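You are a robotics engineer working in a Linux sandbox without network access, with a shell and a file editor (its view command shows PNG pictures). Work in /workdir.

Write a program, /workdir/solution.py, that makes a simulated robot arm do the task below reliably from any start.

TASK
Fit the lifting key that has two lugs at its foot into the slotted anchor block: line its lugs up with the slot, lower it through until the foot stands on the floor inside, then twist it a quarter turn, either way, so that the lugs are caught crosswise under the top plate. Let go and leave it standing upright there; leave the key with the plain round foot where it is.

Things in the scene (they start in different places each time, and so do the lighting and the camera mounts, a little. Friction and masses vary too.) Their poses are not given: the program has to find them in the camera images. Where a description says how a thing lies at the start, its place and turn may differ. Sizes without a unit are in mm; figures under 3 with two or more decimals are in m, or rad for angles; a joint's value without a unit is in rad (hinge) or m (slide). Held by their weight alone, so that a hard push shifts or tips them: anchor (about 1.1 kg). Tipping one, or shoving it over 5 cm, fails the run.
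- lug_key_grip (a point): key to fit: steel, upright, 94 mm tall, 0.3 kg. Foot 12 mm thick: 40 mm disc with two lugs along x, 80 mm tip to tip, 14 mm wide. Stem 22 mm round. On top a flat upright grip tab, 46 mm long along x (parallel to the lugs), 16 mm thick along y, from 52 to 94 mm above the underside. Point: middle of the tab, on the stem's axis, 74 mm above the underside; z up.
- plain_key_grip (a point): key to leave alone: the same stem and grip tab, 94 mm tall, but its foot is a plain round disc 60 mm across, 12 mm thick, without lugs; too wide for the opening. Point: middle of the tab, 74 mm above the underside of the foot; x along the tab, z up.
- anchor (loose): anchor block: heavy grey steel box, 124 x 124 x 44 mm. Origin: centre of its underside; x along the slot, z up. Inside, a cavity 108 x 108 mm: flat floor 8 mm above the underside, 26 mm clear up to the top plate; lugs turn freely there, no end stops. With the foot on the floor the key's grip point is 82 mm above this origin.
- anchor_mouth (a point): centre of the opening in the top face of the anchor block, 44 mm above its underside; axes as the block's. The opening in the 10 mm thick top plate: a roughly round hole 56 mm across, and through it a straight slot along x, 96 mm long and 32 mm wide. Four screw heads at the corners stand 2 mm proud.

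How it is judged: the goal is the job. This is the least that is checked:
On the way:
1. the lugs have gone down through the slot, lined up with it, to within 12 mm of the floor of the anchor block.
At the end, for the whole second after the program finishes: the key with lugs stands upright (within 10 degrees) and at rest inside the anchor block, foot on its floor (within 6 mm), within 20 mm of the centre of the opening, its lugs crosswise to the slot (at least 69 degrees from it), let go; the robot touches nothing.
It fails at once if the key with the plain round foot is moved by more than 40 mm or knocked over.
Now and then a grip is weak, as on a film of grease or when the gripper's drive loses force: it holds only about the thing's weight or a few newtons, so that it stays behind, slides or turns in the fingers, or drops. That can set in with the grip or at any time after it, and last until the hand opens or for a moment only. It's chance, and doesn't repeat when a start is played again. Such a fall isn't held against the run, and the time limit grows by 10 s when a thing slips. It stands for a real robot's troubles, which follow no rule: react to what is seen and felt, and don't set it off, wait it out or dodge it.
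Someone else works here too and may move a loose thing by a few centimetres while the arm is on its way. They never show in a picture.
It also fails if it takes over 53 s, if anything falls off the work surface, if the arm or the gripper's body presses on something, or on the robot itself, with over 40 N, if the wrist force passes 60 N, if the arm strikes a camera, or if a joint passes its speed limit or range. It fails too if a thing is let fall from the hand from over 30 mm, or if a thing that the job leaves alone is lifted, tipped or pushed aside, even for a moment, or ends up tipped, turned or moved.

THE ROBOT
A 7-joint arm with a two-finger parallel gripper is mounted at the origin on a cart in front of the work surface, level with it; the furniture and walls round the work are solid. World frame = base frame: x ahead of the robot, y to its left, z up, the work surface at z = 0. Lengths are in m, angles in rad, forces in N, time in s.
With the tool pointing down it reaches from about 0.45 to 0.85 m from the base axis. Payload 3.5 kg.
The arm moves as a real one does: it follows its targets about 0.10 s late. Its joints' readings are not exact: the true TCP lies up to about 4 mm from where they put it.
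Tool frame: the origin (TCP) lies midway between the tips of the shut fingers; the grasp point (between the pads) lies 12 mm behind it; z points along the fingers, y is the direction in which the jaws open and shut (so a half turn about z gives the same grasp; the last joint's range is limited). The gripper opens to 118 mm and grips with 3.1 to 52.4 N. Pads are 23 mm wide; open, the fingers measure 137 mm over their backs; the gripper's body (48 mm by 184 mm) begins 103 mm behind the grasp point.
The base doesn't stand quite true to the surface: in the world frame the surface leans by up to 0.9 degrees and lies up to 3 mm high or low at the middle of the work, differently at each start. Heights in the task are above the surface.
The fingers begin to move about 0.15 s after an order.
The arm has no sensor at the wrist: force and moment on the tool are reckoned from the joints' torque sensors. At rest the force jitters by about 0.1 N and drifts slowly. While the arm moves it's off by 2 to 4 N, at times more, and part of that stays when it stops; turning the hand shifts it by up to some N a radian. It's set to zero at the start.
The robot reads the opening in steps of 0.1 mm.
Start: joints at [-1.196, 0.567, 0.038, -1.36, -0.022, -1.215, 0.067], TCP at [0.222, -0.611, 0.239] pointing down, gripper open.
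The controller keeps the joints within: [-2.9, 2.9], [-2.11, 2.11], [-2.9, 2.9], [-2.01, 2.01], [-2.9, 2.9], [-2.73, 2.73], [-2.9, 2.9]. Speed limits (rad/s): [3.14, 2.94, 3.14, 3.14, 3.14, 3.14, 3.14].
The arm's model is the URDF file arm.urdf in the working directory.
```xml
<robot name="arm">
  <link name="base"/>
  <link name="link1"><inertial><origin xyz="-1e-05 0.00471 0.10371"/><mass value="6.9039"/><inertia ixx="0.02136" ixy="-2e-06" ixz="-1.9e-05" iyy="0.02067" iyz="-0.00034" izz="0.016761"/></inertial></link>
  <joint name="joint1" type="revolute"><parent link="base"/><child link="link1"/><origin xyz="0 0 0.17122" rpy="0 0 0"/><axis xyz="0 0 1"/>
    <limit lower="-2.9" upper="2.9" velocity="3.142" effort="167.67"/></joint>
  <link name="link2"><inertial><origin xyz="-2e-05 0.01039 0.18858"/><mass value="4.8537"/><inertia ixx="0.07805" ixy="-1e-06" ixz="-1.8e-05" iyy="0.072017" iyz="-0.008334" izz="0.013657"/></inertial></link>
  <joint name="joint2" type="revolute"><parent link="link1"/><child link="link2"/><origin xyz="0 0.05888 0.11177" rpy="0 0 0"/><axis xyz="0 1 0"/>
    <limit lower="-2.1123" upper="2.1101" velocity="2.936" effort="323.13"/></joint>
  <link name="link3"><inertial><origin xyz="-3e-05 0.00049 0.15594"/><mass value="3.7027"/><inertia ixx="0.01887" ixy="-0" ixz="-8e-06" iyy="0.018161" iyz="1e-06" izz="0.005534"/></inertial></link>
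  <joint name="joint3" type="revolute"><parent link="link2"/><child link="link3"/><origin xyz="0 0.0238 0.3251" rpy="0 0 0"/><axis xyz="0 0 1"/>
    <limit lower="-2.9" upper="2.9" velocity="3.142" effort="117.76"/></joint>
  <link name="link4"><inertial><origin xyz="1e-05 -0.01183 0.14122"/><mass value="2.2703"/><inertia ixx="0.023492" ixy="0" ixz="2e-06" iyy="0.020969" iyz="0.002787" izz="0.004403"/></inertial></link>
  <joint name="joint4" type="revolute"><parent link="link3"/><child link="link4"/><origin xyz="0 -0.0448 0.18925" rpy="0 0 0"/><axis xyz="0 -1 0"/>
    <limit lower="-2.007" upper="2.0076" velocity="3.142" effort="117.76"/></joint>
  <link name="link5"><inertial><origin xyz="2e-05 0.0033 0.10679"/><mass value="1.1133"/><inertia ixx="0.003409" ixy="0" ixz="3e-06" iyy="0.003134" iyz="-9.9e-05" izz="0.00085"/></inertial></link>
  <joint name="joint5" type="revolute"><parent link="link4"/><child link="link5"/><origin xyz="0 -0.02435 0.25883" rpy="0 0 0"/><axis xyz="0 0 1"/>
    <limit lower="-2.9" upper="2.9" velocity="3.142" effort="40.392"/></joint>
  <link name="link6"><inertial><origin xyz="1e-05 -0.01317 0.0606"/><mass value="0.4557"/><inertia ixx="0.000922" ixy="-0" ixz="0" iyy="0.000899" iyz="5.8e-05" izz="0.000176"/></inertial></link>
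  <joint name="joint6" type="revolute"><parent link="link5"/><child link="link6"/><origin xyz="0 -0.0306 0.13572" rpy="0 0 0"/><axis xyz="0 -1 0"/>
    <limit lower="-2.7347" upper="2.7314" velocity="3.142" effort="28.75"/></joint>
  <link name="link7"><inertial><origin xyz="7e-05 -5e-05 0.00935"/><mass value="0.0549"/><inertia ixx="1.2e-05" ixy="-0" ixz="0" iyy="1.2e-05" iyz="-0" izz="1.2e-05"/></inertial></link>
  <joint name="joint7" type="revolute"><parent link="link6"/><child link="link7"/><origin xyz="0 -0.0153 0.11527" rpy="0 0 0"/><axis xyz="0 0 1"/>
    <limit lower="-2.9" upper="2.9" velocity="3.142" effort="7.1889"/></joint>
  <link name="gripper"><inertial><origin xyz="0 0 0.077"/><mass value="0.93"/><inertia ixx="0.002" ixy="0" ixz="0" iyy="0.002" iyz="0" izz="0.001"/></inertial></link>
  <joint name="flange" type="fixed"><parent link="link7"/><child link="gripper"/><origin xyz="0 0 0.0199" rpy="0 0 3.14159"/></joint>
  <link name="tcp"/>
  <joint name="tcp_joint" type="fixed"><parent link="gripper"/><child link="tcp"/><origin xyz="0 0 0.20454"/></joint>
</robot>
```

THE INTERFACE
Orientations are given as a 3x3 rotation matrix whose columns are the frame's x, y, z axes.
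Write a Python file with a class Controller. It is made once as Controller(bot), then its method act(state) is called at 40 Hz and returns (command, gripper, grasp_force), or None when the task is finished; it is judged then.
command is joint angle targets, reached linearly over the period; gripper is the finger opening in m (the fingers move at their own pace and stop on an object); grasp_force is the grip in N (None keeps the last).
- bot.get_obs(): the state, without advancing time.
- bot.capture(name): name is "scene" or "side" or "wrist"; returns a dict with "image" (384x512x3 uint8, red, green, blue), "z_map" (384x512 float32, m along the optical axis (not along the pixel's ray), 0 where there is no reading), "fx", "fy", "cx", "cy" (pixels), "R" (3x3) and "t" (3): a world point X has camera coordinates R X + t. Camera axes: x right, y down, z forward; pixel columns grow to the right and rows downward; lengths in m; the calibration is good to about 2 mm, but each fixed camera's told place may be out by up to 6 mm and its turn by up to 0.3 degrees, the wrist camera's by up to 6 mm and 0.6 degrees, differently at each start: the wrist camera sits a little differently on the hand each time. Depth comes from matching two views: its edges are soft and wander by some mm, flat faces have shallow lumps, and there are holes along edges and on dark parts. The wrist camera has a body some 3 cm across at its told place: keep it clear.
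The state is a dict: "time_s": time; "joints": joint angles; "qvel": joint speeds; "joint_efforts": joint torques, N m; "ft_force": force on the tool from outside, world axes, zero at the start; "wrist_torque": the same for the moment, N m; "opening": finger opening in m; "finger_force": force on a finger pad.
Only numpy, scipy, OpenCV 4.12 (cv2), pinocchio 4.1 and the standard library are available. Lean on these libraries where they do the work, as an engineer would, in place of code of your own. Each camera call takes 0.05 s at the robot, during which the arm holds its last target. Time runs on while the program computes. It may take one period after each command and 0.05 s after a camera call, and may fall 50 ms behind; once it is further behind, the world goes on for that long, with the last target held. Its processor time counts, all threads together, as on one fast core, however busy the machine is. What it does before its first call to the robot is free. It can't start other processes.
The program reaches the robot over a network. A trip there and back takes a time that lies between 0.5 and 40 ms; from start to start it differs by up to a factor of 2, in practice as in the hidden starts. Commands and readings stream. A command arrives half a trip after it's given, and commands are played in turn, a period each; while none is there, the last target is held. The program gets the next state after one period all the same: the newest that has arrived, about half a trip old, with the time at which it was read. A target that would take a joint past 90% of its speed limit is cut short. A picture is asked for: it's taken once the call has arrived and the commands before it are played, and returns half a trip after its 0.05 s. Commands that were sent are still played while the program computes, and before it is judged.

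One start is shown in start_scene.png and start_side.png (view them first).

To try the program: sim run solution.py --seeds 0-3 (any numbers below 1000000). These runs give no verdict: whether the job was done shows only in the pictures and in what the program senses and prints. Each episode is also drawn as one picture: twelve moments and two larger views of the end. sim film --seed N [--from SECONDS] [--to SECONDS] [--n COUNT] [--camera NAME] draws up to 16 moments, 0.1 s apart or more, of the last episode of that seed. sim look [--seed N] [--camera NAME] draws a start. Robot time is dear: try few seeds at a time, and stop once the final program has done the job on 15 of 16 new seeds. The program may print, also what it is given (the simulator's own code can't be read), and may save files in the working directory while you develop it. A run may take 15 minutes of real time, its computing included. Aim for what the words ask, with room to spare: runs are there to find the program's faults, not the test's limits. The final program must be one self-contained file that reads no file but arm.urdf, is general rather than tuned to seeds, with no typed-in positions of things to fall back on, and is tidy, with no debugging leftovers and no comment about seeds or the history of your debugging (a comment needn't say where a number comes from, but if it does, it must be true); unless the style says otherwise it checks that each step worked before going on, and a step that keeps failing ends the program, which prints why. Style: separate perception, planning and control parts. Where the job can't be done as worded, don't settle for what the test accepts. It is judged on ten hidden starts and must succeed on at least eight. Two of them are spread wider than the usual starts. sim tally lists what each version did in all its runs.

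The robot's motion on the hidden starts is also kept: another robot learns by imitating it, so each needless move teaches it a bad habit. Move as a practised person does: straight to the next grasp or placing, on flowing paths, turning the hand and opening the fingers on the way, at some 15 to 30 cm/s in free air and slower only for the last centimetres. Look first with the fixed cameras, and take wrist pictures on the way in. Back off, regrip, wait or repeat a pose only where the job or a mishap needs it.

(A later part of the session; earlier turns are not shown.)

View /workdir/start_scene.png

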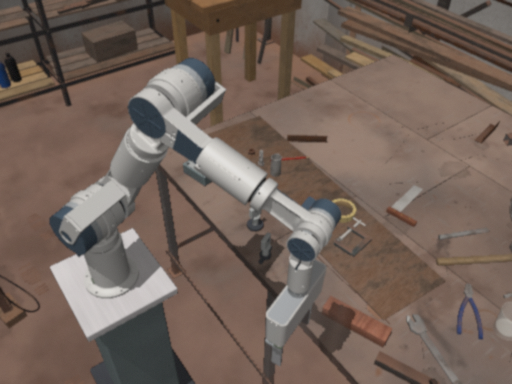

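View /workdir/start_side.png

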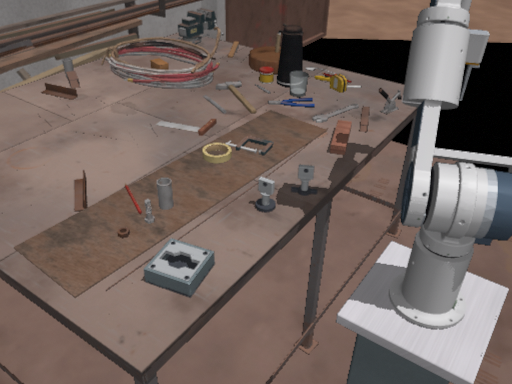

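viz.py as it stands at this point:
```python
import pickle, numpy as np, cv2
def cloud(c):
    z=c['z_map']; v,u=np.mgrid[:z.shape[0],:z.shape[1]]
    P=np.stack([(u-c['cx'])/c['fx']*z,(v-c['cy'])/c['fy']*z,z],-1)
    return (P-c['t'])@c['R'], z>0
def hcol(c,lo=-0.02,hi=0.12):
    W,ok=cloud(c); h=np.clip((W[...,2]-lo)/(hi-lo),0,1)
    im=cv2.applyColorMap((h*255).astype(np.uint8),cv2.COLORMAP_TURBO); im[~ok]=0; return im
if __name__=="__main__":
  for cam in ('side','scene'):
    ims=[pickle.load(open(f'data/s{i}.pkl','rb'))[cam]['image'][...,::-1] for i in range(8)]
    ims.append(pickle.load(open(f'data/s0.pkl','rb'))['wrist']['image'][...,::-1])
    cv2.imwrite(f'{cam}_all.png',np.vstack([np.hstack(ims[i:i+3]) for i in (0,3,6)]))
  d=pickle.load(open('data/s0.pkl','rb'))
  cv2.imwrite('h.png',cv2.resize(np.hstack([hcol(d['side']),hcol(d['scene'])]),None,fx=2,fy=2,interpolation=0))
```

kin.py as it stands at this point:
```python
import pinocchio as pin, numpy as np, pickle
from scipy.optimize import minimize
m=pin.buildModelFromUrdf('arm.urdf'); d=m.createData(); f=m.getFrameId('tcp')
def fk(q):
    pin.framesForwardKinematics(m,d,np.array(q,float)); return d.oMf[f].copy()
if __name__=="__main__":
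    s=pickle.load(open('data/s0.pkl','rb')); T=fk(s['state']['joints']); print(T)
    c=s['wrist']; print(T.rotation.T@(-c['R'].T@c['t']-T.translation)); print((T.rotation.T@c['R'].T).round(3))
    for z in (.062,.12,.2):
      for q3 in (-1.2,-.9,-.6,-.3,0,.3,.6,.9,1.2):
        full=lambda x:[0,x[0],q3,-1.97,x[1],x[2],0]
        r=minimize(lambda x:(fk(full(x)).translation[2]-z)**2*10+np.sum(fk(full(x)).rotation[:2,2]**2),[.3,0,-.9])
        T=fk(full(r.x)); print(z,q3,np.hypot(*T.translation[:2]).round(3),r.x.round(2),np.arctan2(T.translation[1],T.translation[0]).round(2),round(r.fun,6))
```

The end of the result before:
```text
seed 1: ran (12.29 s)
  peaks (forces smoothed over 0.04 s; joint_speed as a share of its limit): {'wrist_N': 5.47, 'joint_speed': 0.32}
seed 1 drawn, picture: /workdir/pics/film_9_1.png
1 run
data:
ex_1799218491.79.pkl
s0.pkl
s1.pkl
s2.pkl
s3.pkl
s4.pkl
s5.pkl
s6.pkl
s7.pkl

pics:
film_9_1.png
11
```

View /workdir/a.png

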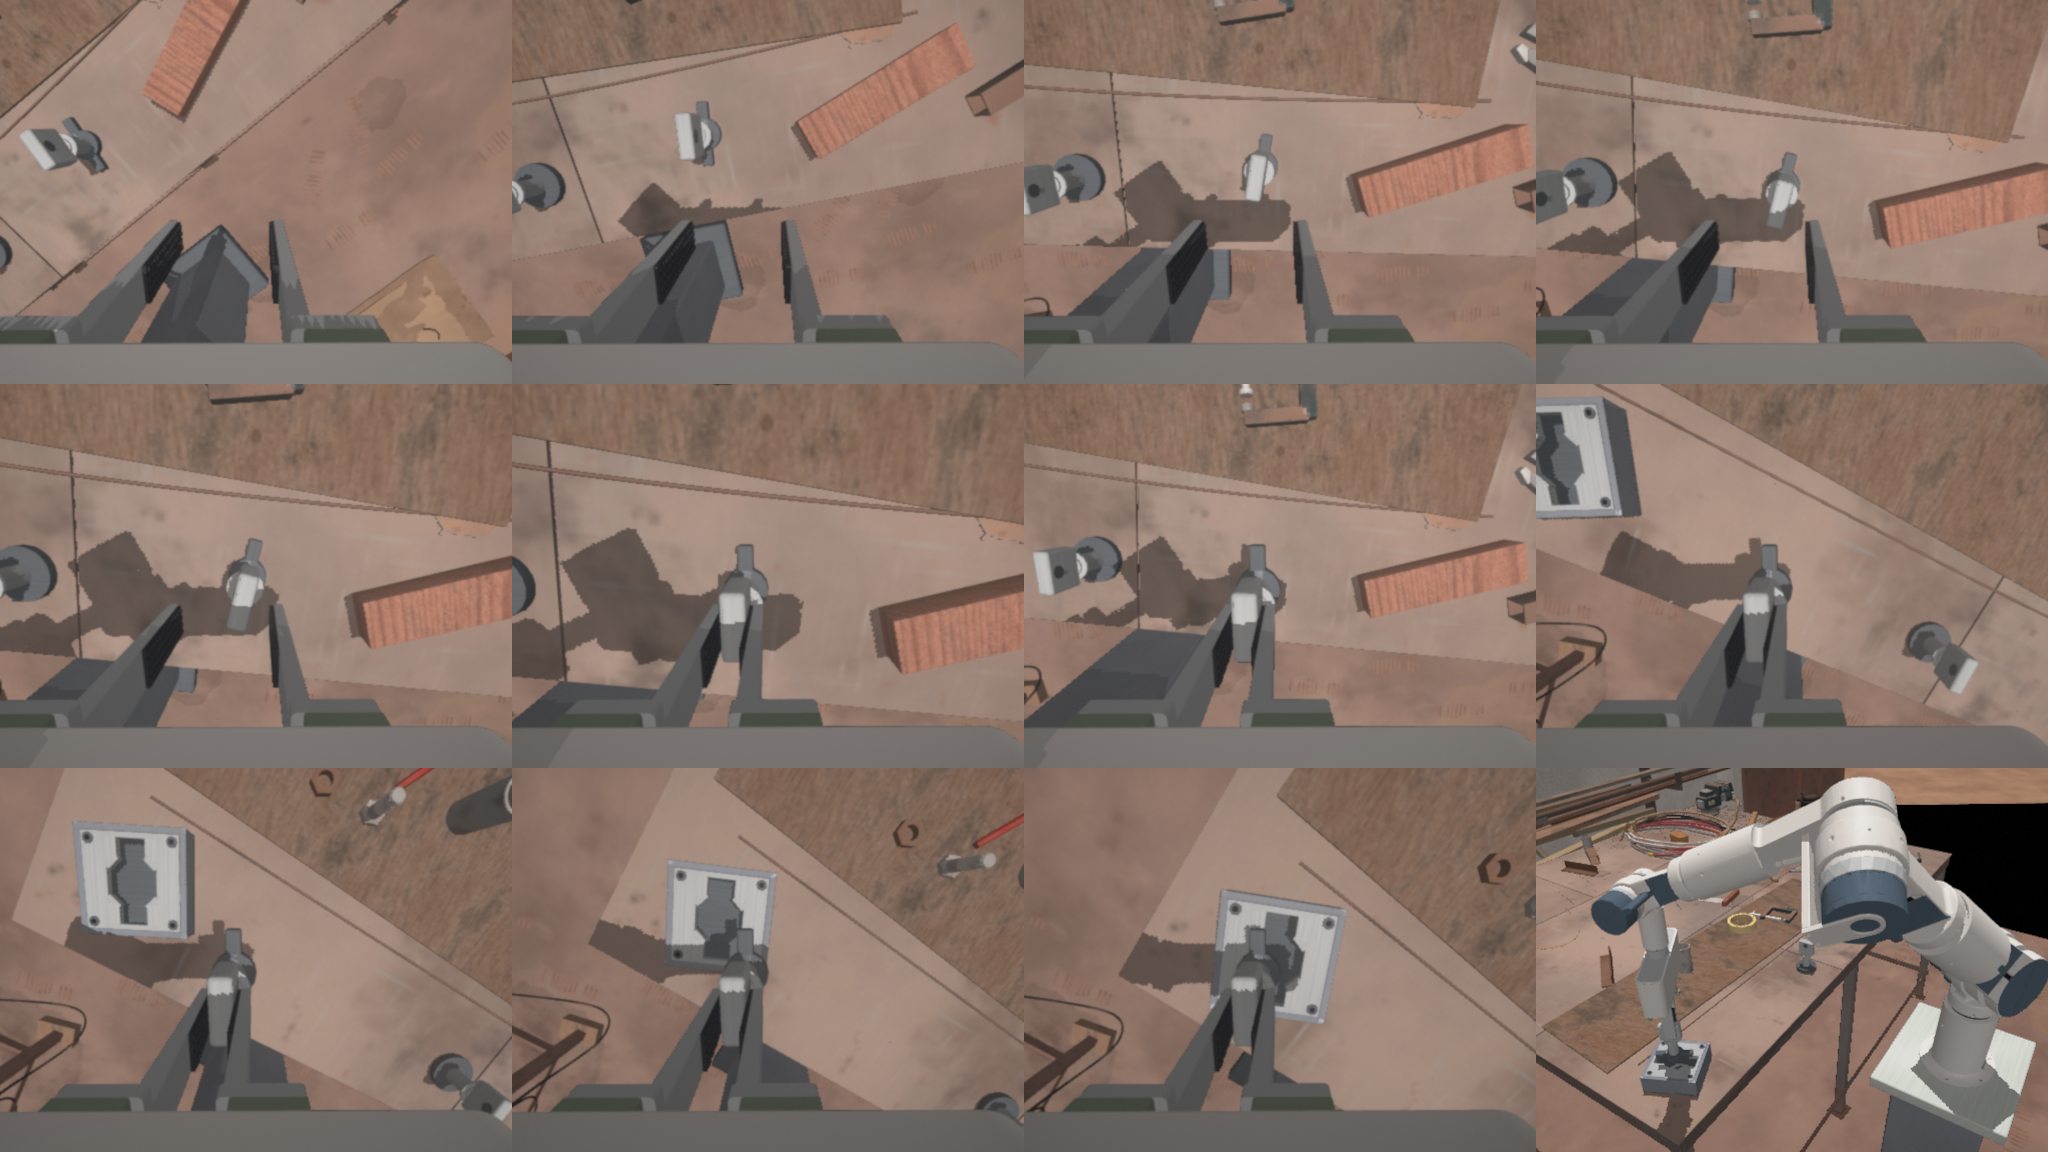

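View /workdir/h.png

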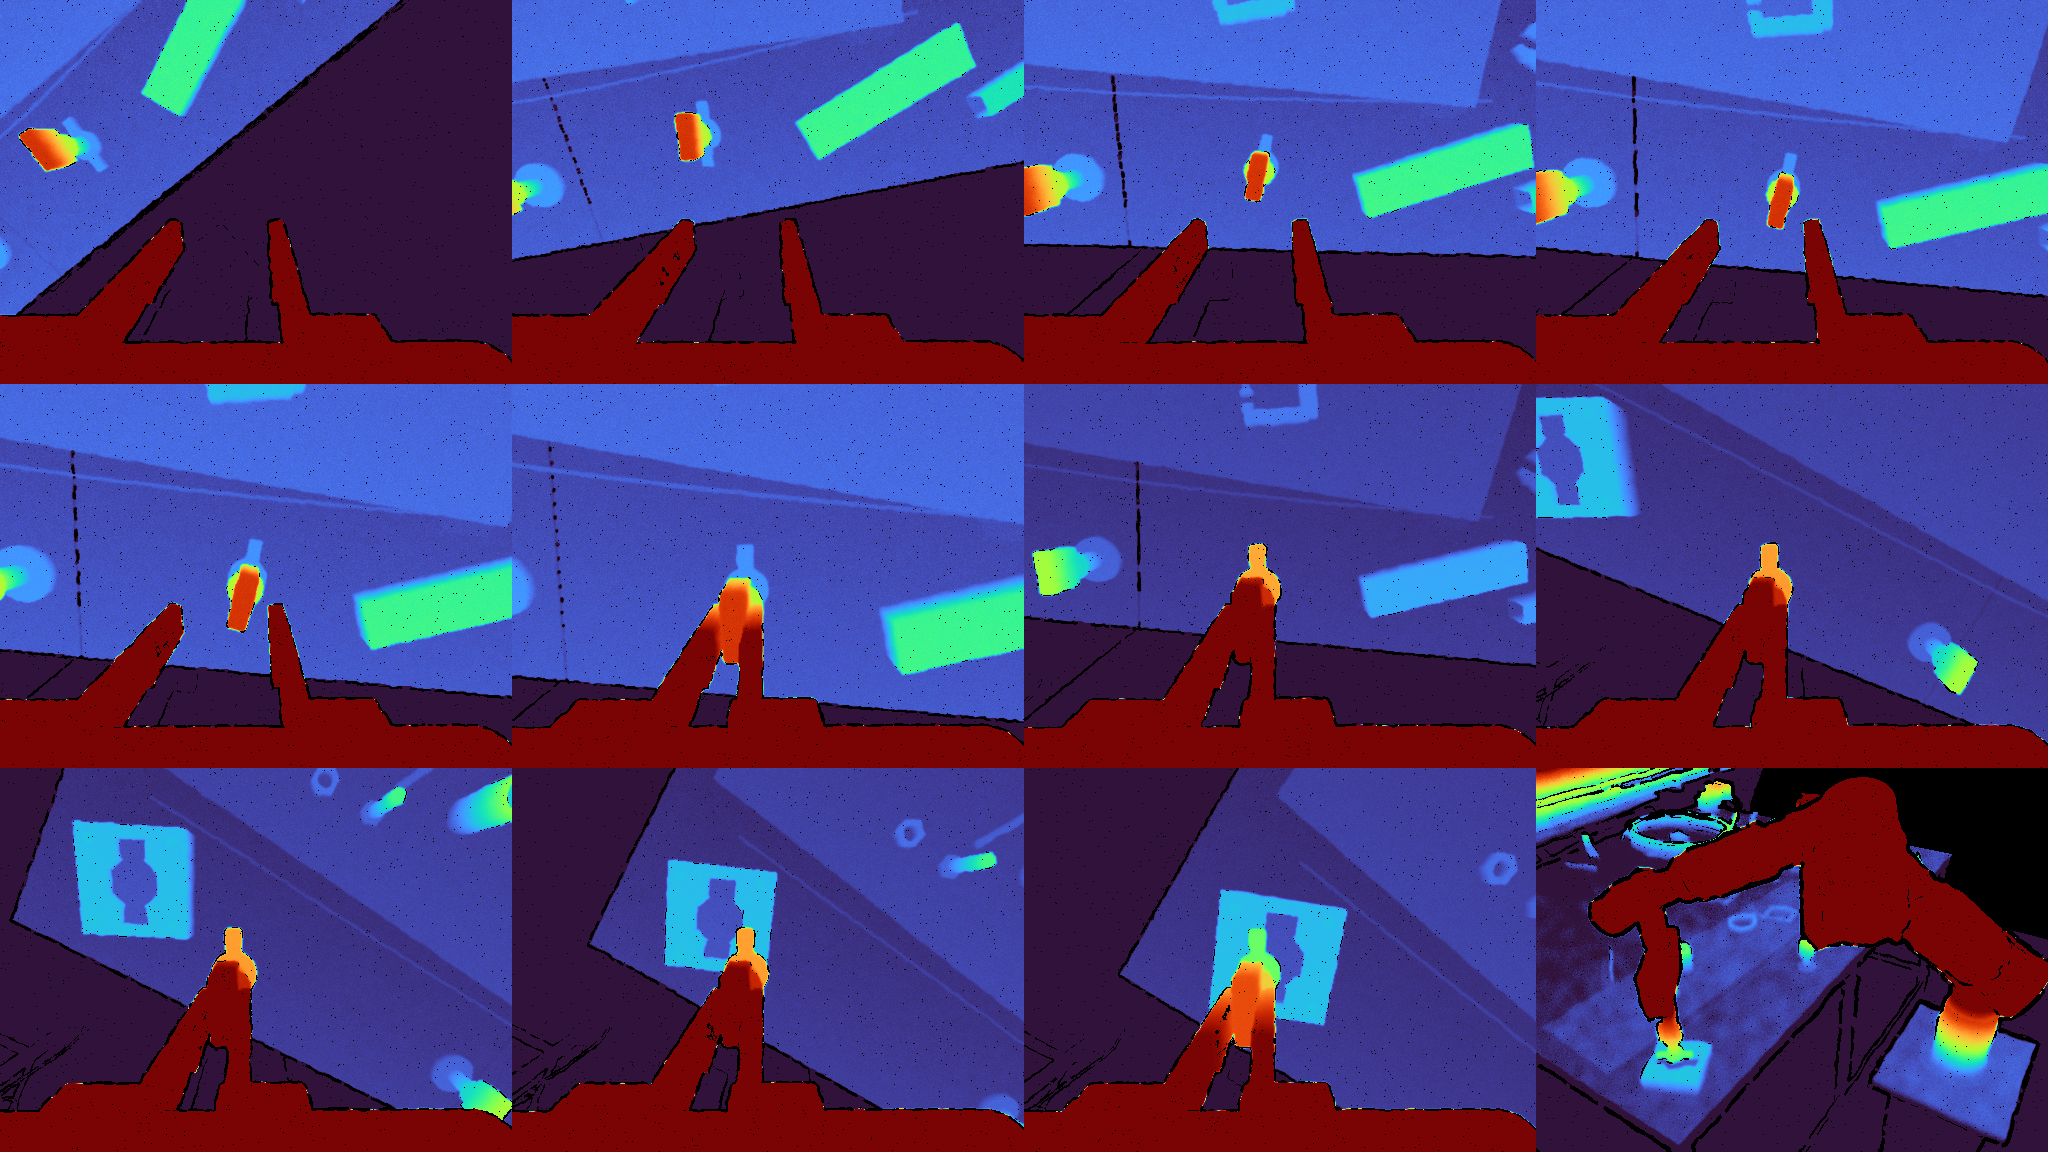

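```bash
cd /workdir; cat > v4.py <<'E'
from viz import *; from kin import fk; import glob
np.set_printoptions(suppress=True,precision=3,linewidth=160)
log,pics=pickle.load(open(sorted(glob.glob('data/ex_*'))[-1],'rb'))
for i,(st,p,q,op) in enumerate(log):
    if i%6==0 or 36<i<46 or 158<i<180: print(i,round(st['time_s'],3),p[:3],(fk(st['joints']).translation-p[:3])*1000,st['ft_force'].round(1),st['wrist_torque'].round(2),round(st['opening'],4),round(st['finger_force'],1))
s=pickle.load(open('data/s0.pkl','rb')); T=fk(s['state']['joints']); c=s['wrist']
Tcam=T.homogeneous; C=np.eye(4); C[:3,:3]=c['R']; C[:3,3]=c['t']; M=C@Tcam
ims=[]
for k in (3,7):
    c=[p[2] for p in pics if p[0]=='wrist'][k-1]
    W,ok=cloud(c); Pc=W@c['R'].T+c['t']; P=((Pc-M[:3,3])@M[:3,:3])[ok]*1000
    P=P[(P[:,2]<90)&(P[:,2]>-110)&(abs(P[:,1])<70)&(abs(P[:,0])<70)]
    for a in (0,1):
        im=np.full((1000,500,3),255,np.uint8)
        for g in range(-110,100,10):
            cv2.line(im,(0,550+g*5),(500,550+g*5),(220,220,220) if g else (0,0,255)); cv2.line(im,(250+g*5,0),(250+g*5,1000),(220,220,220) if g else (0,0,255))
        for p in P: cv2.circle(im,(int(250+p[a]*5),int(550+p[2]*5)),0,(0,0,0))
        ims.append(im)
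cv2.imwrite('h.png',np.hstack(ims))
E
python3 v4.py
```

View /workdir/h.png

View /workdir/pics/film_9_1.png

```text
0 0.0 [ 0.221 -0.611  0.238] [-0.005 -0.005  0.001] [0. 0. 0.] [ 0.   -0.01  0.  ] 0.118 0.0
6 0.2 [ 0.223 -0.609  0.237] [-1.663 -1.497  0.403] [-0.  -0.  -0.1] [0. 0. 0.] 0.118 0.0
12 0.35 [ 0.231 -0.602  0.236] [-7.081 -7.183  2.241] [0.3 0.6 0.4] [-0.02  0.01  0.05] 0.0928 0.0
18 0.5 [ 0.247 -0.588  0.232] [-14.185 -12.636   3.497] [-0.1  1.1  0.5] [-0.01  0.02  0.03] 0.0635 0.0
24 0.65 [ 0.273 -0.565  0.226] [-20.823 -18.788   5.208] [1.4 1.2 0.3] [-0.   -0.02  0.16] 0.0601 0.0
30 0.8 [ 0.306 -0.535  0.218] [-26.468 -24.069   7.371] [ 0.   1.6 -1. ] [0.1  0.03 0.07] 0.06 0.0
36 0.95 [ 0.344 -0.501  0.209] [-29.717 -27.753  12.027] [0.3 4.6 0.6] [0.09 0.   0.23] 0.06 0.0
37 0.975 [ 0.351 -0.495  0.207] [-30.018 -28.122  12.384] [1.  3.7 1.1] [ 0.02 -0.05  0.24] 0.06 0.0
38 1.0 [ 0.357 -0.489  0.205] [-30.237 -28.372  12.589] [0.8 3.2 1.5] [-0.01 -0.06  0.22] 0.06 0.0
39 1.025 [ 0.364 -0.483  0.204] [-30.412 -28.548  12.672] [1.1 2.5 1.3] [-0.03 -0.07  0.21] 0.06 0.0
40 1.05 [ 0.371 -0.477  0.202] [-30.493 -28.647  12.694] [1.7 1.6 1. ] [-0.01 -0.07  0.21] 0.06 0.0
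41 1.133 [ 0.377 -0.471  0.201] [-17.474 -16.642   9.144] [ 5.5  5.4 -0.2] [ 0.24 -0.26  0.4 ] 0.06 0.0
42 1.158 [ 0.384 -0.465  0.199] [-20.63  -19.346   9.633] [ 2.9  3.5 -0.3] [ 0.1  -0.07  0.37] 0.06 0.0
43 1.183 [ 0.39  -0.459  0.198] [-23.665 -22.182  10.287] [2.  3.5 0.5] [ 0.02 -0.03  0.42] 0.06 0.0
44 1.208 [ 0.397 -0.453  0.196] [-25.969 -24.468  10.965] [1.5 2.8 1.1] [-0.06 -0.04  0.37] 0.06 0.0
45 1.233 [ 0.403 -0.447  0.194] [-27.512 -25.982  11.523] [1.4 3.4 1.6] [-0.04 -0.06  0.38] 0.06 0.0
48 1.308 [ 0.422 -0.431  0.19 ] [-29.62  -26.554  11.591] [1.9 5.  2.2] [ 0.01 -0.13  0.45] 0.06 0.0
54 1.458 [ 0.455 -0.401  0.182] [-27.915 -20.531   7.555] [ 1.6  5.5 -0.3] [ 0.16 -0.04  0.41] 0.06 0.0
60 1.658 [ 0.481 -0.378  0.176] [-17.943 -13.744   4.494] [ 2.3  5.6 -0.4] [ 0.12 -0.02  0.54] 0.06 0.0
66 1.808 [ 0.497 -0.363  0.172] [-13.747 -10.682   4.529] [ 1.1  6.7 -0.5] [0.19 0.02 0.53] 0.06 0.0
72 2.008 [ 0.505 -0.356  0.17 ] [-5.712 -3.162  1.779] [1.9 6.6 1.1] [ 0.15 -0.14  0.58] 0.06 0.0
78 2.158 [ 0.506 -0.355  0.17 ] [-1.698 -1.114  1.153] [ 1.4  6.4 -0.3] [ 0.18 -0.02  0.55] 0.06 0.0
84 2.308 [ 0.506 -0.355  0.168] [-0.455 -0.214  1.924] [ 1.5  6.6 -0.3] [0.18 0.   0.55] 0.06 0.0
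90 2.458 [ 0.506 -0.355  0.156] [ 0.169  0.59  11.286] [ 0.7  7.4 -0.1] [0.23 0.06 0.58] 0.06 0.0
96 2.608 [ 0.506 -0.355  0.136] [ 2.457 -0.911 17.861] [ 1.4  7.5 -0.4] [0.2  0.04 0.63] 0.06 0.0
102 2.817 [ 0.506 -0.355  0.118] [ 0.765 -0.351 13.406] [ 1.3  7.9 -0.7] [0.21 0.06 0.67] 0.06 0.0
108 2.967 [ 0.506 -0.355  0.11 ] [0.075 0.282 4.934] [ 0.3  7.5 -0.6] [0.19 0.01 0.62] 0.06 0.0
114 3.117 [ 0.506 -0.355  0.11 ] [-0.127  0.282 -0.475] [ 0.9  7.7 -0. ] [ 0.19 -0.05  0.64] 0.06 0.0
120 3.267 [ 0.506 -0.355  0.11 ] [ 0.107  0.161 -0.494] [0.9 7.7 0.3] [ 0.18 -0.04  0.64] 0.06 0.0
126 3.417 [ 0.506 -0.355  0.11 ] [ 0.117  0.146 -0.492] [1.  7.8 0.3] [ 0.2  -0.04  0.65] 0.06 0.0
132 3.617 [ 0.506 -0.355  0.109] [0.117 0.143 0.808] [1.  7.8 0.2] [ 0.19 -0.04  0.65] 0.06 0.0
138 3.767 [ 0.506 -0.355  0.1  ] [0.554 0.135 8.29 ] [ 0.7  8.5 -0.1] [0.23 0.04 0.71] 0.06 0.0
144 3.917 [ 0.506 -0.355  0.085] [ 0.861  0.236 12.829] [1.  8.2 0.6] [ 0.2  -0.04  0.69] 0.06 0.0
150 4.067 [ 0.506 -0.355  0.072] [0.333 0.699 9.663] [ 1.1  8.6 -0.5] [0.23 0.02 0.72] 0.06 0.0
156 4.217 [ 0.506 -0.355  0.066] [0.134 1.009 3.051] [ 1.3  7.5 -1.5] [0.21 0.06 0.64] 0.06 0.0
159 4.292 [ 0.506 -0.355  0.066] [0.204 1.046 0.484] [ 1.2  8.1 -1.1] [0.22 0.02 0.67] 0.06 0.0
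160 4.317 [ 0.506 -0.355  0.066] [0.241 1.039 0.021] [ 1.3  7.9 -1. ] [0.21 0.02 0.67] 0.06 0.0
161 4.342 [ 0.506 -0.355  0.066] [ 0.305  1.025 -0.233] [ 0.9  8.  -1.2] [0.22 0.05 0.67] 0.06 0.0
162 4.367 [ 0.506 -0.355  0.066] [ 0.381  1.006 -0.318] [ 0.8  8.  -1. ] [0.22 0.06 0.68] 0.06 0.0
163 4.392 [ 0.506 -0.355  0.066] [ 0.458  0.969 -0.303] [ 0.8  8.  -0.9] [0.22 0.06 0.67] 0.06 0.0
164 4.417 [ 0.506 -0.355  0.066] [ 0.505  0.958 -0.31 ] [ 0.8  8.  -1. ] [0.22 0.06 0.67] 0.06 0.0
165 4.442 [ 0.506 -0.355  0.066] [ 0.538  0.95  -0.309] [ 0.8  7.9 -1. ] [0.22 0.06 0.66] 0.06 0.0
166 4.467 [ 0.506 -0.355  0.066] [ 0.547  0.951 -0.309] [ 0.8  8.  -1.1] [0.21 0.08 0.65] 0.06 0.0
167 4.492 [ 0.506 -0.355  0.066] [ 0.552  0.951 -0.315] [ 0.8  8.  -1.1] [0.22 0.07 0.66] 0.0583 0.0
168 4.517 [ 0.506 -0.355  0.066] [ 0.543  0.952 -0.321] [ 0.9  7.9 -1.1] [0.21 0.07 0.65] 0.055 0.0
169 4.542 [ 0.506 -0.355  0.066] [ 0.552  0.956 -0.321] [ 0.7  7.9 -1.2] [0.21 0.07 0.65] 0.0506 0.0
170 4.567 [ 0.506 -0.355  0.066] [ 0.55   0.949 -0.319] [ 0.8  8.  -1.1] [0.22 0.07 0.67] 0.0456 0.0
171 4.592 [ 0.506 -0.355  0.066] [ 0.573  0.869 -0.31 ] [ 1.4  5.3 -0.9] [-0.27 -0.07  0.64] 0.0403 0.8
172 4.617 [ 0.506 -0.355  0.066] [ 0.649  0.679 -0.271] [0.6 6.1 0.2] [-0.1   0.03  0.63] 0.0349 0.5
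173 4.642 [ 0.506 -0.355  0.066] [ 0.729  0.646 -0.301] [ 1.1  6.5 -0.2] [-0.03 -0.04  0.64] 0.0293 0.5
174 4.667 [ 0.506 -0.355  0.066] [ 0.729  0.639 -0.286] [ 1.3  6.7 -0.3] [ 0.   -0.07  0.64] 0.0235 0.4
175 4.692 [ 0.506 -0.355  0.066] [ 0.744  0.615 -0.317] [ 2.1  5.6 -5. ] [-0.42 -0.25  0.56] 0.0179 13.2
176 4.717 [ 0.506 -0.355  0.066] [ 0.597  0.947 -0.486] [-1.9 15.2 -5.7] [2.02 0.26 0.7 ] 0.0158 39.9
177 4.742 [ 0.506 -0.355  0.066] [ 0.692  0.793 -0.486] [ 2.1  6.8 -4.3] [-0.   -0.18  0.67] 0.0158 39.9
178 4.767 [ 0.506 -0.355  0.066] [ 0.585  0.62  -0.466] [-0.1  6.3 -3.9] [-0.17  0.22  0.67] 0.0158 39.9
179 4.792 [ 0.506 -0.355  0.066] [ 0.522  0.669 -0.516] [ 0.4  9.5 -4.5] [0.45 0.14 0.68] 0.0158 39.9
180 4.817 [ 0.506 -0.355  0.066] [ 0.465  0.449 -0.469] [ 1.6  7.3 -4. ] [ 0.08 -0.08  0.67] 0.0158 39.9
186 4.967 [ 0.506 -0.355  0.066] [ 0.153  0.062 -0.493] [ 0.9  7.8 -4.2] [0.21 0.05 0.66] 0.0158 39.9
192 5.117 [ 0.506 -0.355  0.066] [ 0.058 -0.078 -0.484] [ 1.1  7.8 -3.8] [0.19 0.03 0.66] 0.0158 39.9
198 5.267 [ 0.506 -0.355  0.066] [ 0.027 -0.127 -0.49 ] [ 1.   8.  -3.8] [0.2  0.03 0.67] 0.0158 39.9
204 5.467 [ 0.506 -0.355  0.068] [ 0.029 -0.113 -2.483] [ 0.9  7.9 -3.8] [0.2  0.02 0.66] 0.0158 39.9
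210 5.617 [ 0.506 -0.355  0.082] [ -0.623   0.998 -15.391] [ 0.9  8.1 -5.1] [ 0.26 -0.04  0.63] 0.0158 39.9
216 5.767 [ 0.506 -0.355  0.111] [ -4.402   1.728 -26.495] [ 0.5  6.8 -4.3] [0.19 0.03 0.54] 0.0158 39.9
222 5.917 [ 0.506 -0.355  0.145] [ -1.748   0.032 -27.026] [ 0.9  7.5 -3.4] [ 0.17 -0.04  0.64] 0.0158 39.9
228 6.067 [ 0.506 -0.355  0.174] [ -1.337  -0.128 -20.913] [ 2.4  7.  -3. ] [ 0.18 -0.03  0.61] 0.0158 39.9
234 6.217 [ 0.506 -0.355  0.188] [-0.761 -0.088 -9.132] [ 0.3  7.3 -2.8] [0.18 0.06 0.59] 0.0158 39.9
240 6.367 [ 0.506 -0.355  0.19 ] [-0.319 -0.154 -0.691] [-0.3  7.4 -3.8] [0.2  0.1  0.61] 0.0158 39.9
246 6.625 [ 0.506 -0.353  0.19 ] [-0.52  -1.491  0.009] [-0.   7.8 -4.1] [0.21 0.09 0.63] 0.0158 39.9
252 6.775 [ 0.507 -0.347  0.19 ] [-0.33  -7.66   0.248] [-0.4  7.1 -4.3] [0.13 0.12 0.63] 0.0158 39.9
258 6.925 [ 0.507 -0.332  0.19 ] [  0.276 -13.512   0.932] [ 1.7  7.4 -4.1] [0.14 0.03 0.68] 0.0158 39.9
264 7.075 [ 0.507 -0.307  0.19 ] [ -0.148 -20.438   0.443] [ 2.2  5.6 -3.9] [0.08 0.01 0.54] 0.0158 39.9
270 7.225 [ 0.507 -0.271  0.19 ] [ -0.074 -28.115   0.48 ] [ 1.6  5.2 -3.6] [ 0.06 -0.01  0.5 ] 0.0158 39.9
276 7.375 [ 0.507 -0.225  0.19 ] [ -0.023 -36.053   0.603] [ 1.9  5.  -2.2] [ 0.05 -0.13  0.48] 0.0158 39.9
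282 7.525 [ 0.508 -0.169  0.19 ] [  0.012 -43.015   0.784] [ 0.2  6.5 -2.6] [ 0.1  -0.07  0.58] 0.0158 39.9
288 7.675 [ 0.508 -0.107  0.19 ] [  0.056 -48.437   0.991] [ 2.9  6.5 -3.5] [ 0.12 -0.05  0.59] 0.0158 39.9
294 7.825 [ 0.509 -0.039  0.19 ] [  0.064 -51.962   1.19 ] [ 1.4  7.3 -2.7] [ 0.14 -0.06  0.61] 0.0158 39.9
300 7.975 [0.509 0.03  0.19 ] [  0.014 -53.377   1.349] [ 3.5  6.4 -2.6] [ 0.15 -0.14  0.53] 0.0158 39.9
306 8.125 [0.51  0.099 0.19 ] [ -2.348 -53.957   1.321] [ 1.  8. -3.] [0.21 0.06 0.65] 0.0158 39.9
312 8.275 [0.51  0.165 0.19 ] [ -2.083 -53.536   2.326] [ 0.   7.4 -3.2] [0.2  0.   0.59] 0.0158 39.9
318 8.475 [0.511 0.226 0.19 ] [ -2.337 -48.502   2.062] [ 0.4  6.8 -3.1] [0.   0.01 0.67] 0.0158 39.9
324 8.625 [0.511 0.278 0.19 ] [ -1.38  -43.134   2.408] [ 0.2 10.  -2.6] [ 0.32 -0.05  0.78] 0.0158 39.9
330 8.825 [0.512 0.321 0.19 ] [ -1.558 -34.716   1.879] [-0.4  7.2 -2.9] [0.09 0.01 0.67] 0.0158 39.9
336 8.975 [0.512 0.353 0.19 ] [ -0.653 -27.101   1.927] [-0.2 10.1 -4.2] [0.3  0.07 0.77] 0.0158 39.9
342 9.183 [0.512 0.375 0.19 ] [ -0.78  -17.727   1.44 ] [ 1.4  7.2 -3. ] [ 0.12 -0.02  0.57] 0.0158 39.9
348 9.333 [0.512 0.387 0.19 ] [ 0.146 -9.338  0.666] [ 0.5 10.4 -3.2] [ 0.33 -0.02  0.76] 0.0158 39.9
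354 9.483 [0.512 0.391 0.19 ] [-0.035 -3.451 -0.203] [ 0.9  8.8 -3.7] [0.25 0.01 0.64] 0.0158 39.9
360 9.633 [0.512 0.392 0.19 ] [ 0.056 -0.588  0.067] [ 0.7  9.2 -3.1] [ 0.26 -0.03  0.7 ] 0.0158 39.9
366 9.783 [0.512 0.392 0.186] [ 0.027 -0.193  4.128] [ 0.8  8.9 -2.5] [ 0.23 -0.06  0.69] 0.0158 39.9
372 9.933 [0.512 0.392 0.172] [ 0.488  1.752 13.943] [-0.   9.4 -1.9] [ 0.28 -0.    0.71] 0.0158 39.9
378 10.083 [0.512 0.392 0.153] [ 0.627  1.602 15.87 ] [ 1.2  8.3 -2.8] [ 0.21 -0.03  0.64] 0.0158 39.9
384 10.233 [0.512 0.392 0.139] [-0.084  0.459  9.842] [ 1.6  8.  -4.1] [ 0.19 -0.01  0.6 ] 0.0158 39.9
390 10.383 [0.512 0.392 0.135] [-0.263 -0.038  1.71 ] [ 1.3  8.2 -3.7] [ 0.22 -0.05  0.62] 0.0158 39.9
396 10.533 [0.512 0.392 0.135] [-0.025  0.07  -0.286] [ 1.7  8.6 -3. ] [ 0.23 -0.09  0.64] 0.0158 39.9
402 10.683 [0.512 0.392 0.135] [-0.006  0.079 -0.348] [ 1.6  8.5 -2.8] [ 0.22 -0.08  0.63] 0.0158 39.9
```

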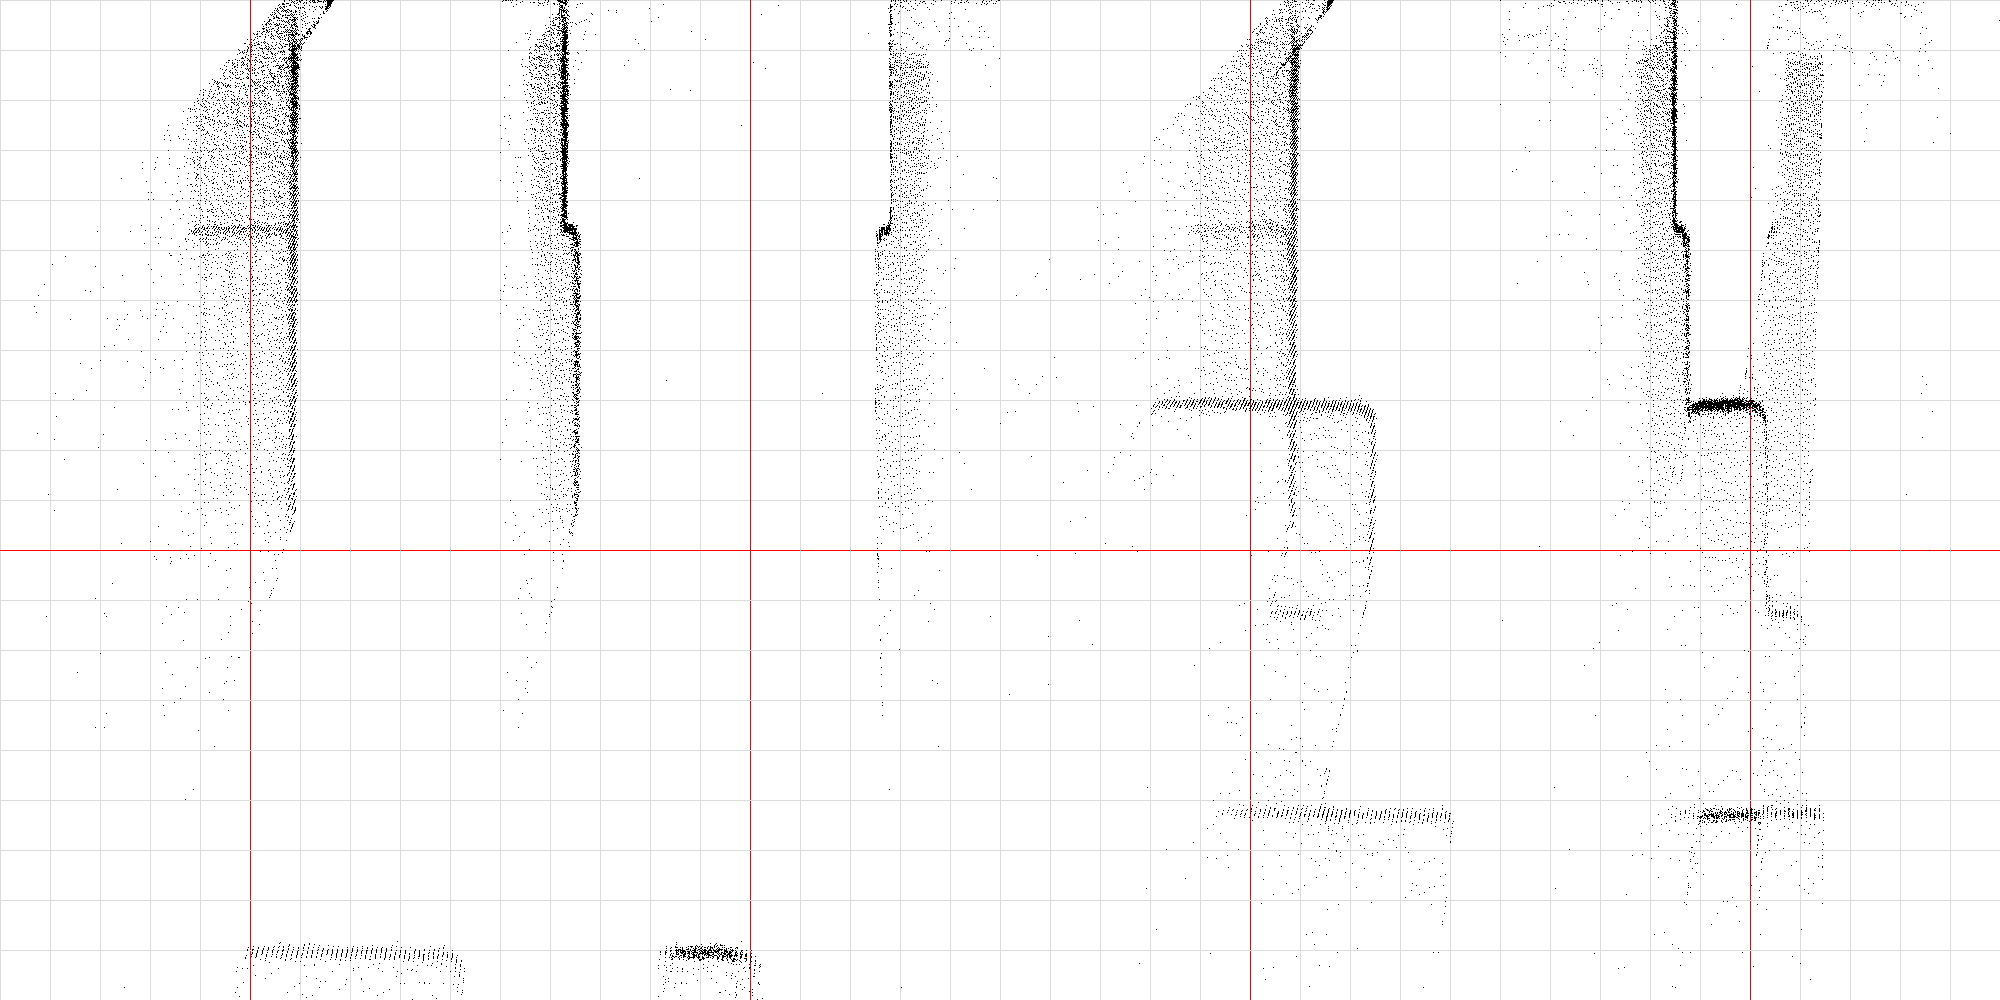

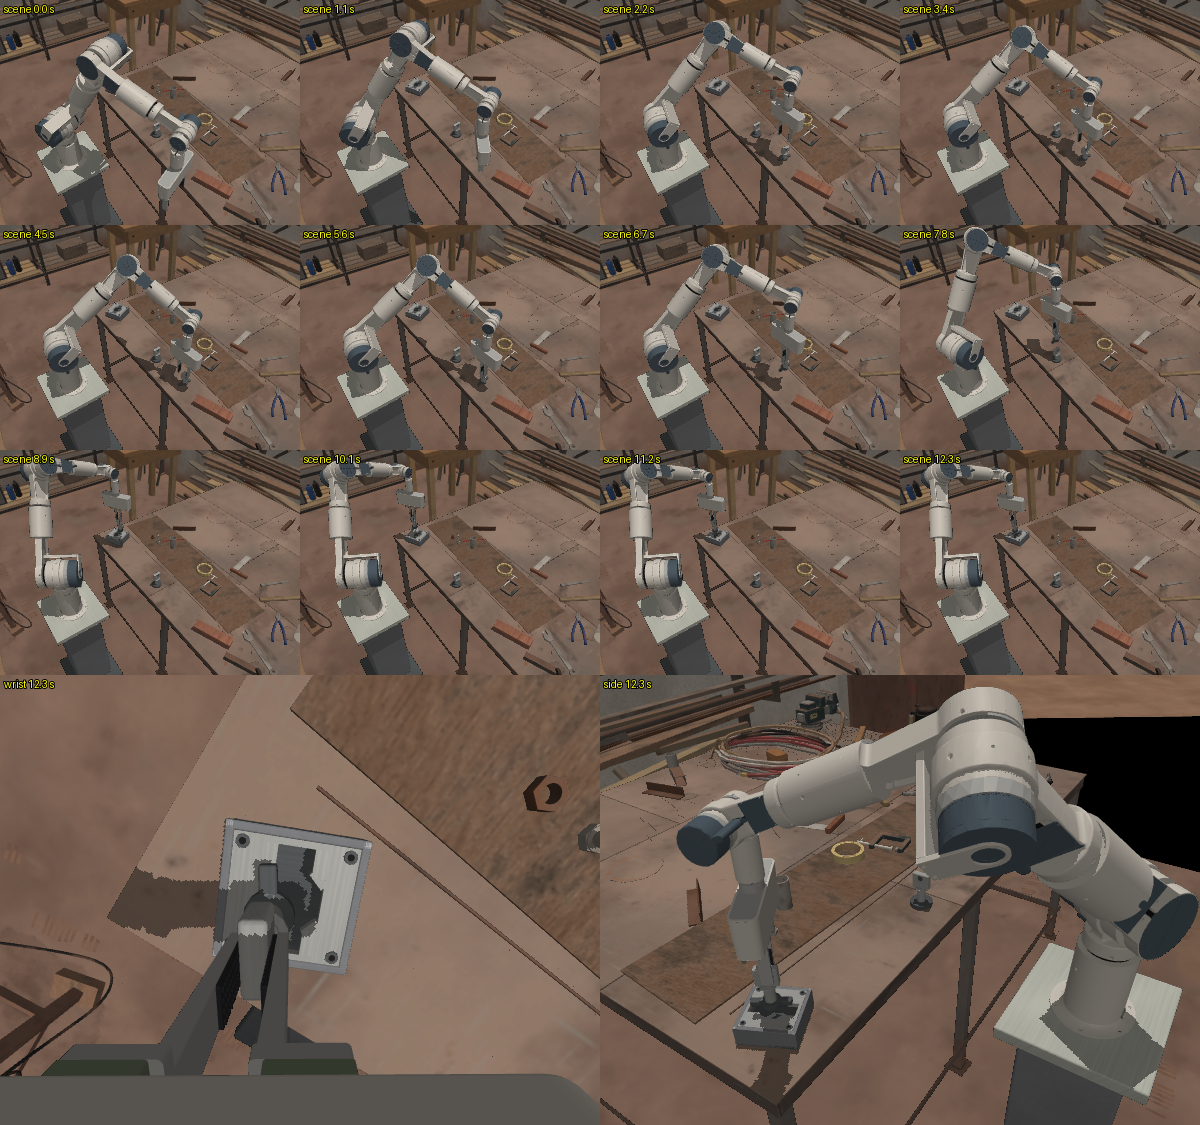

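```bash
cd /workdir; cat > v5.py <<'E'
from viz import *; from kin import fk
rows=[]
for i in range(8):
    s=pickle.load(open(f'data/s{i}.pkl','rb')); T=fk(s['state']['joints']); c=s['wrist']
    W,ok=cloud(c); P=((W-T.translation)@T.rotation)[ok]*1000
    F=P[(P[:,2]>-50)&(P[:,2]<-12)&(abs(P[:,0])<25)&(abs(P[:,1])<80)]
    out=[]
    for sg in (-1,1):
        G=F[F[:,1]*sg>0]; x=np.percentile(G[:,0],85); inner=np.median(G[(G[:,0]<x-4)&(G[:,0]>x-16),1])
        fr=G[((G[:,1]-inner)*sg>2)&((G[:,1]-inner)*sg<7)]
        out+=[x,inner,np.median(fr[:,0]),np.percentile(G[:,0],3)]
    B=P[(P[:,2]<-100)&(abs(P[:,1])<60)]
    print(i,np.round(out,1),round((out[1]+out[5])/2,1),round(out[5]-out[1],1),np.median(B,0).round(1))
    im=cv2.GaussianBlur(s['side']['image'].astype(np.float32),(0,0),.5)+8
    r=np.log(im[...,0]/im[...,2])[125:235,225:335]; r2=np.log(im[...,0]**2/im[...,2]/im[...,1])[125:235,225:335]/2
    rows.append(np.vstack([np.clip((r+.2)/.7,0,1),np.clip((r2+.2)/.7,0,1)])*255)
cv2.imwrite('h.png',cv2.resize(np.vstack([np.hstack(rows[:4]),np.hstack(rows[4:])]).astype(np.uint8),None,fx=3,fy=3,interpolation=0))
E
python3 v5.py
```

View /workdir/h.png

```text
0 [  7.1 -58.    7.3 -12.    7.5  60.    7.5 -13.3] 1.0 117.9 [  19.2    8.5 -130.4]
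1 [  8.2 -63.4   8.5 -11.6   8.8  54.1   8.7 -12.3] -4.6 117.5 [  20.3   12.1 -130.6]
2 [  6.7 -58.8   6.9 -13.2   6.2  59.2   6.1 -13.3] 0.2 117.9 [  18.     6.7 -128.8]
3 [ 11.  -59.5  11.3  -8.7  11.2  58.2  11.1 -10.4] -0.6 117.7 [  23.    10.8 -132.9]
4 [ 11.3 -59.6  11.5  -8.2  12.3  58.4  12.2  -9.6] -0.6 118.0 [  24.    10.1 -131. ]
5 [ 15.1 -58.4  15.3  -5.5  14.6  59.9  14.5  -8.3] 0.8 118.3 [  26.6   10.3 -133.1]
6 [ 10.2 -57.8  10.3 -10.2  10.6  60.2  10.6 -10.4] 1.2 118.0 [  22.3   10.3 -133.1]
7 [  9.8 -61.4  10.  -10.6  10.8  56.6  10.6 -12.6] -2.4 118.0 [  22.5   11.8 -132. ]
```

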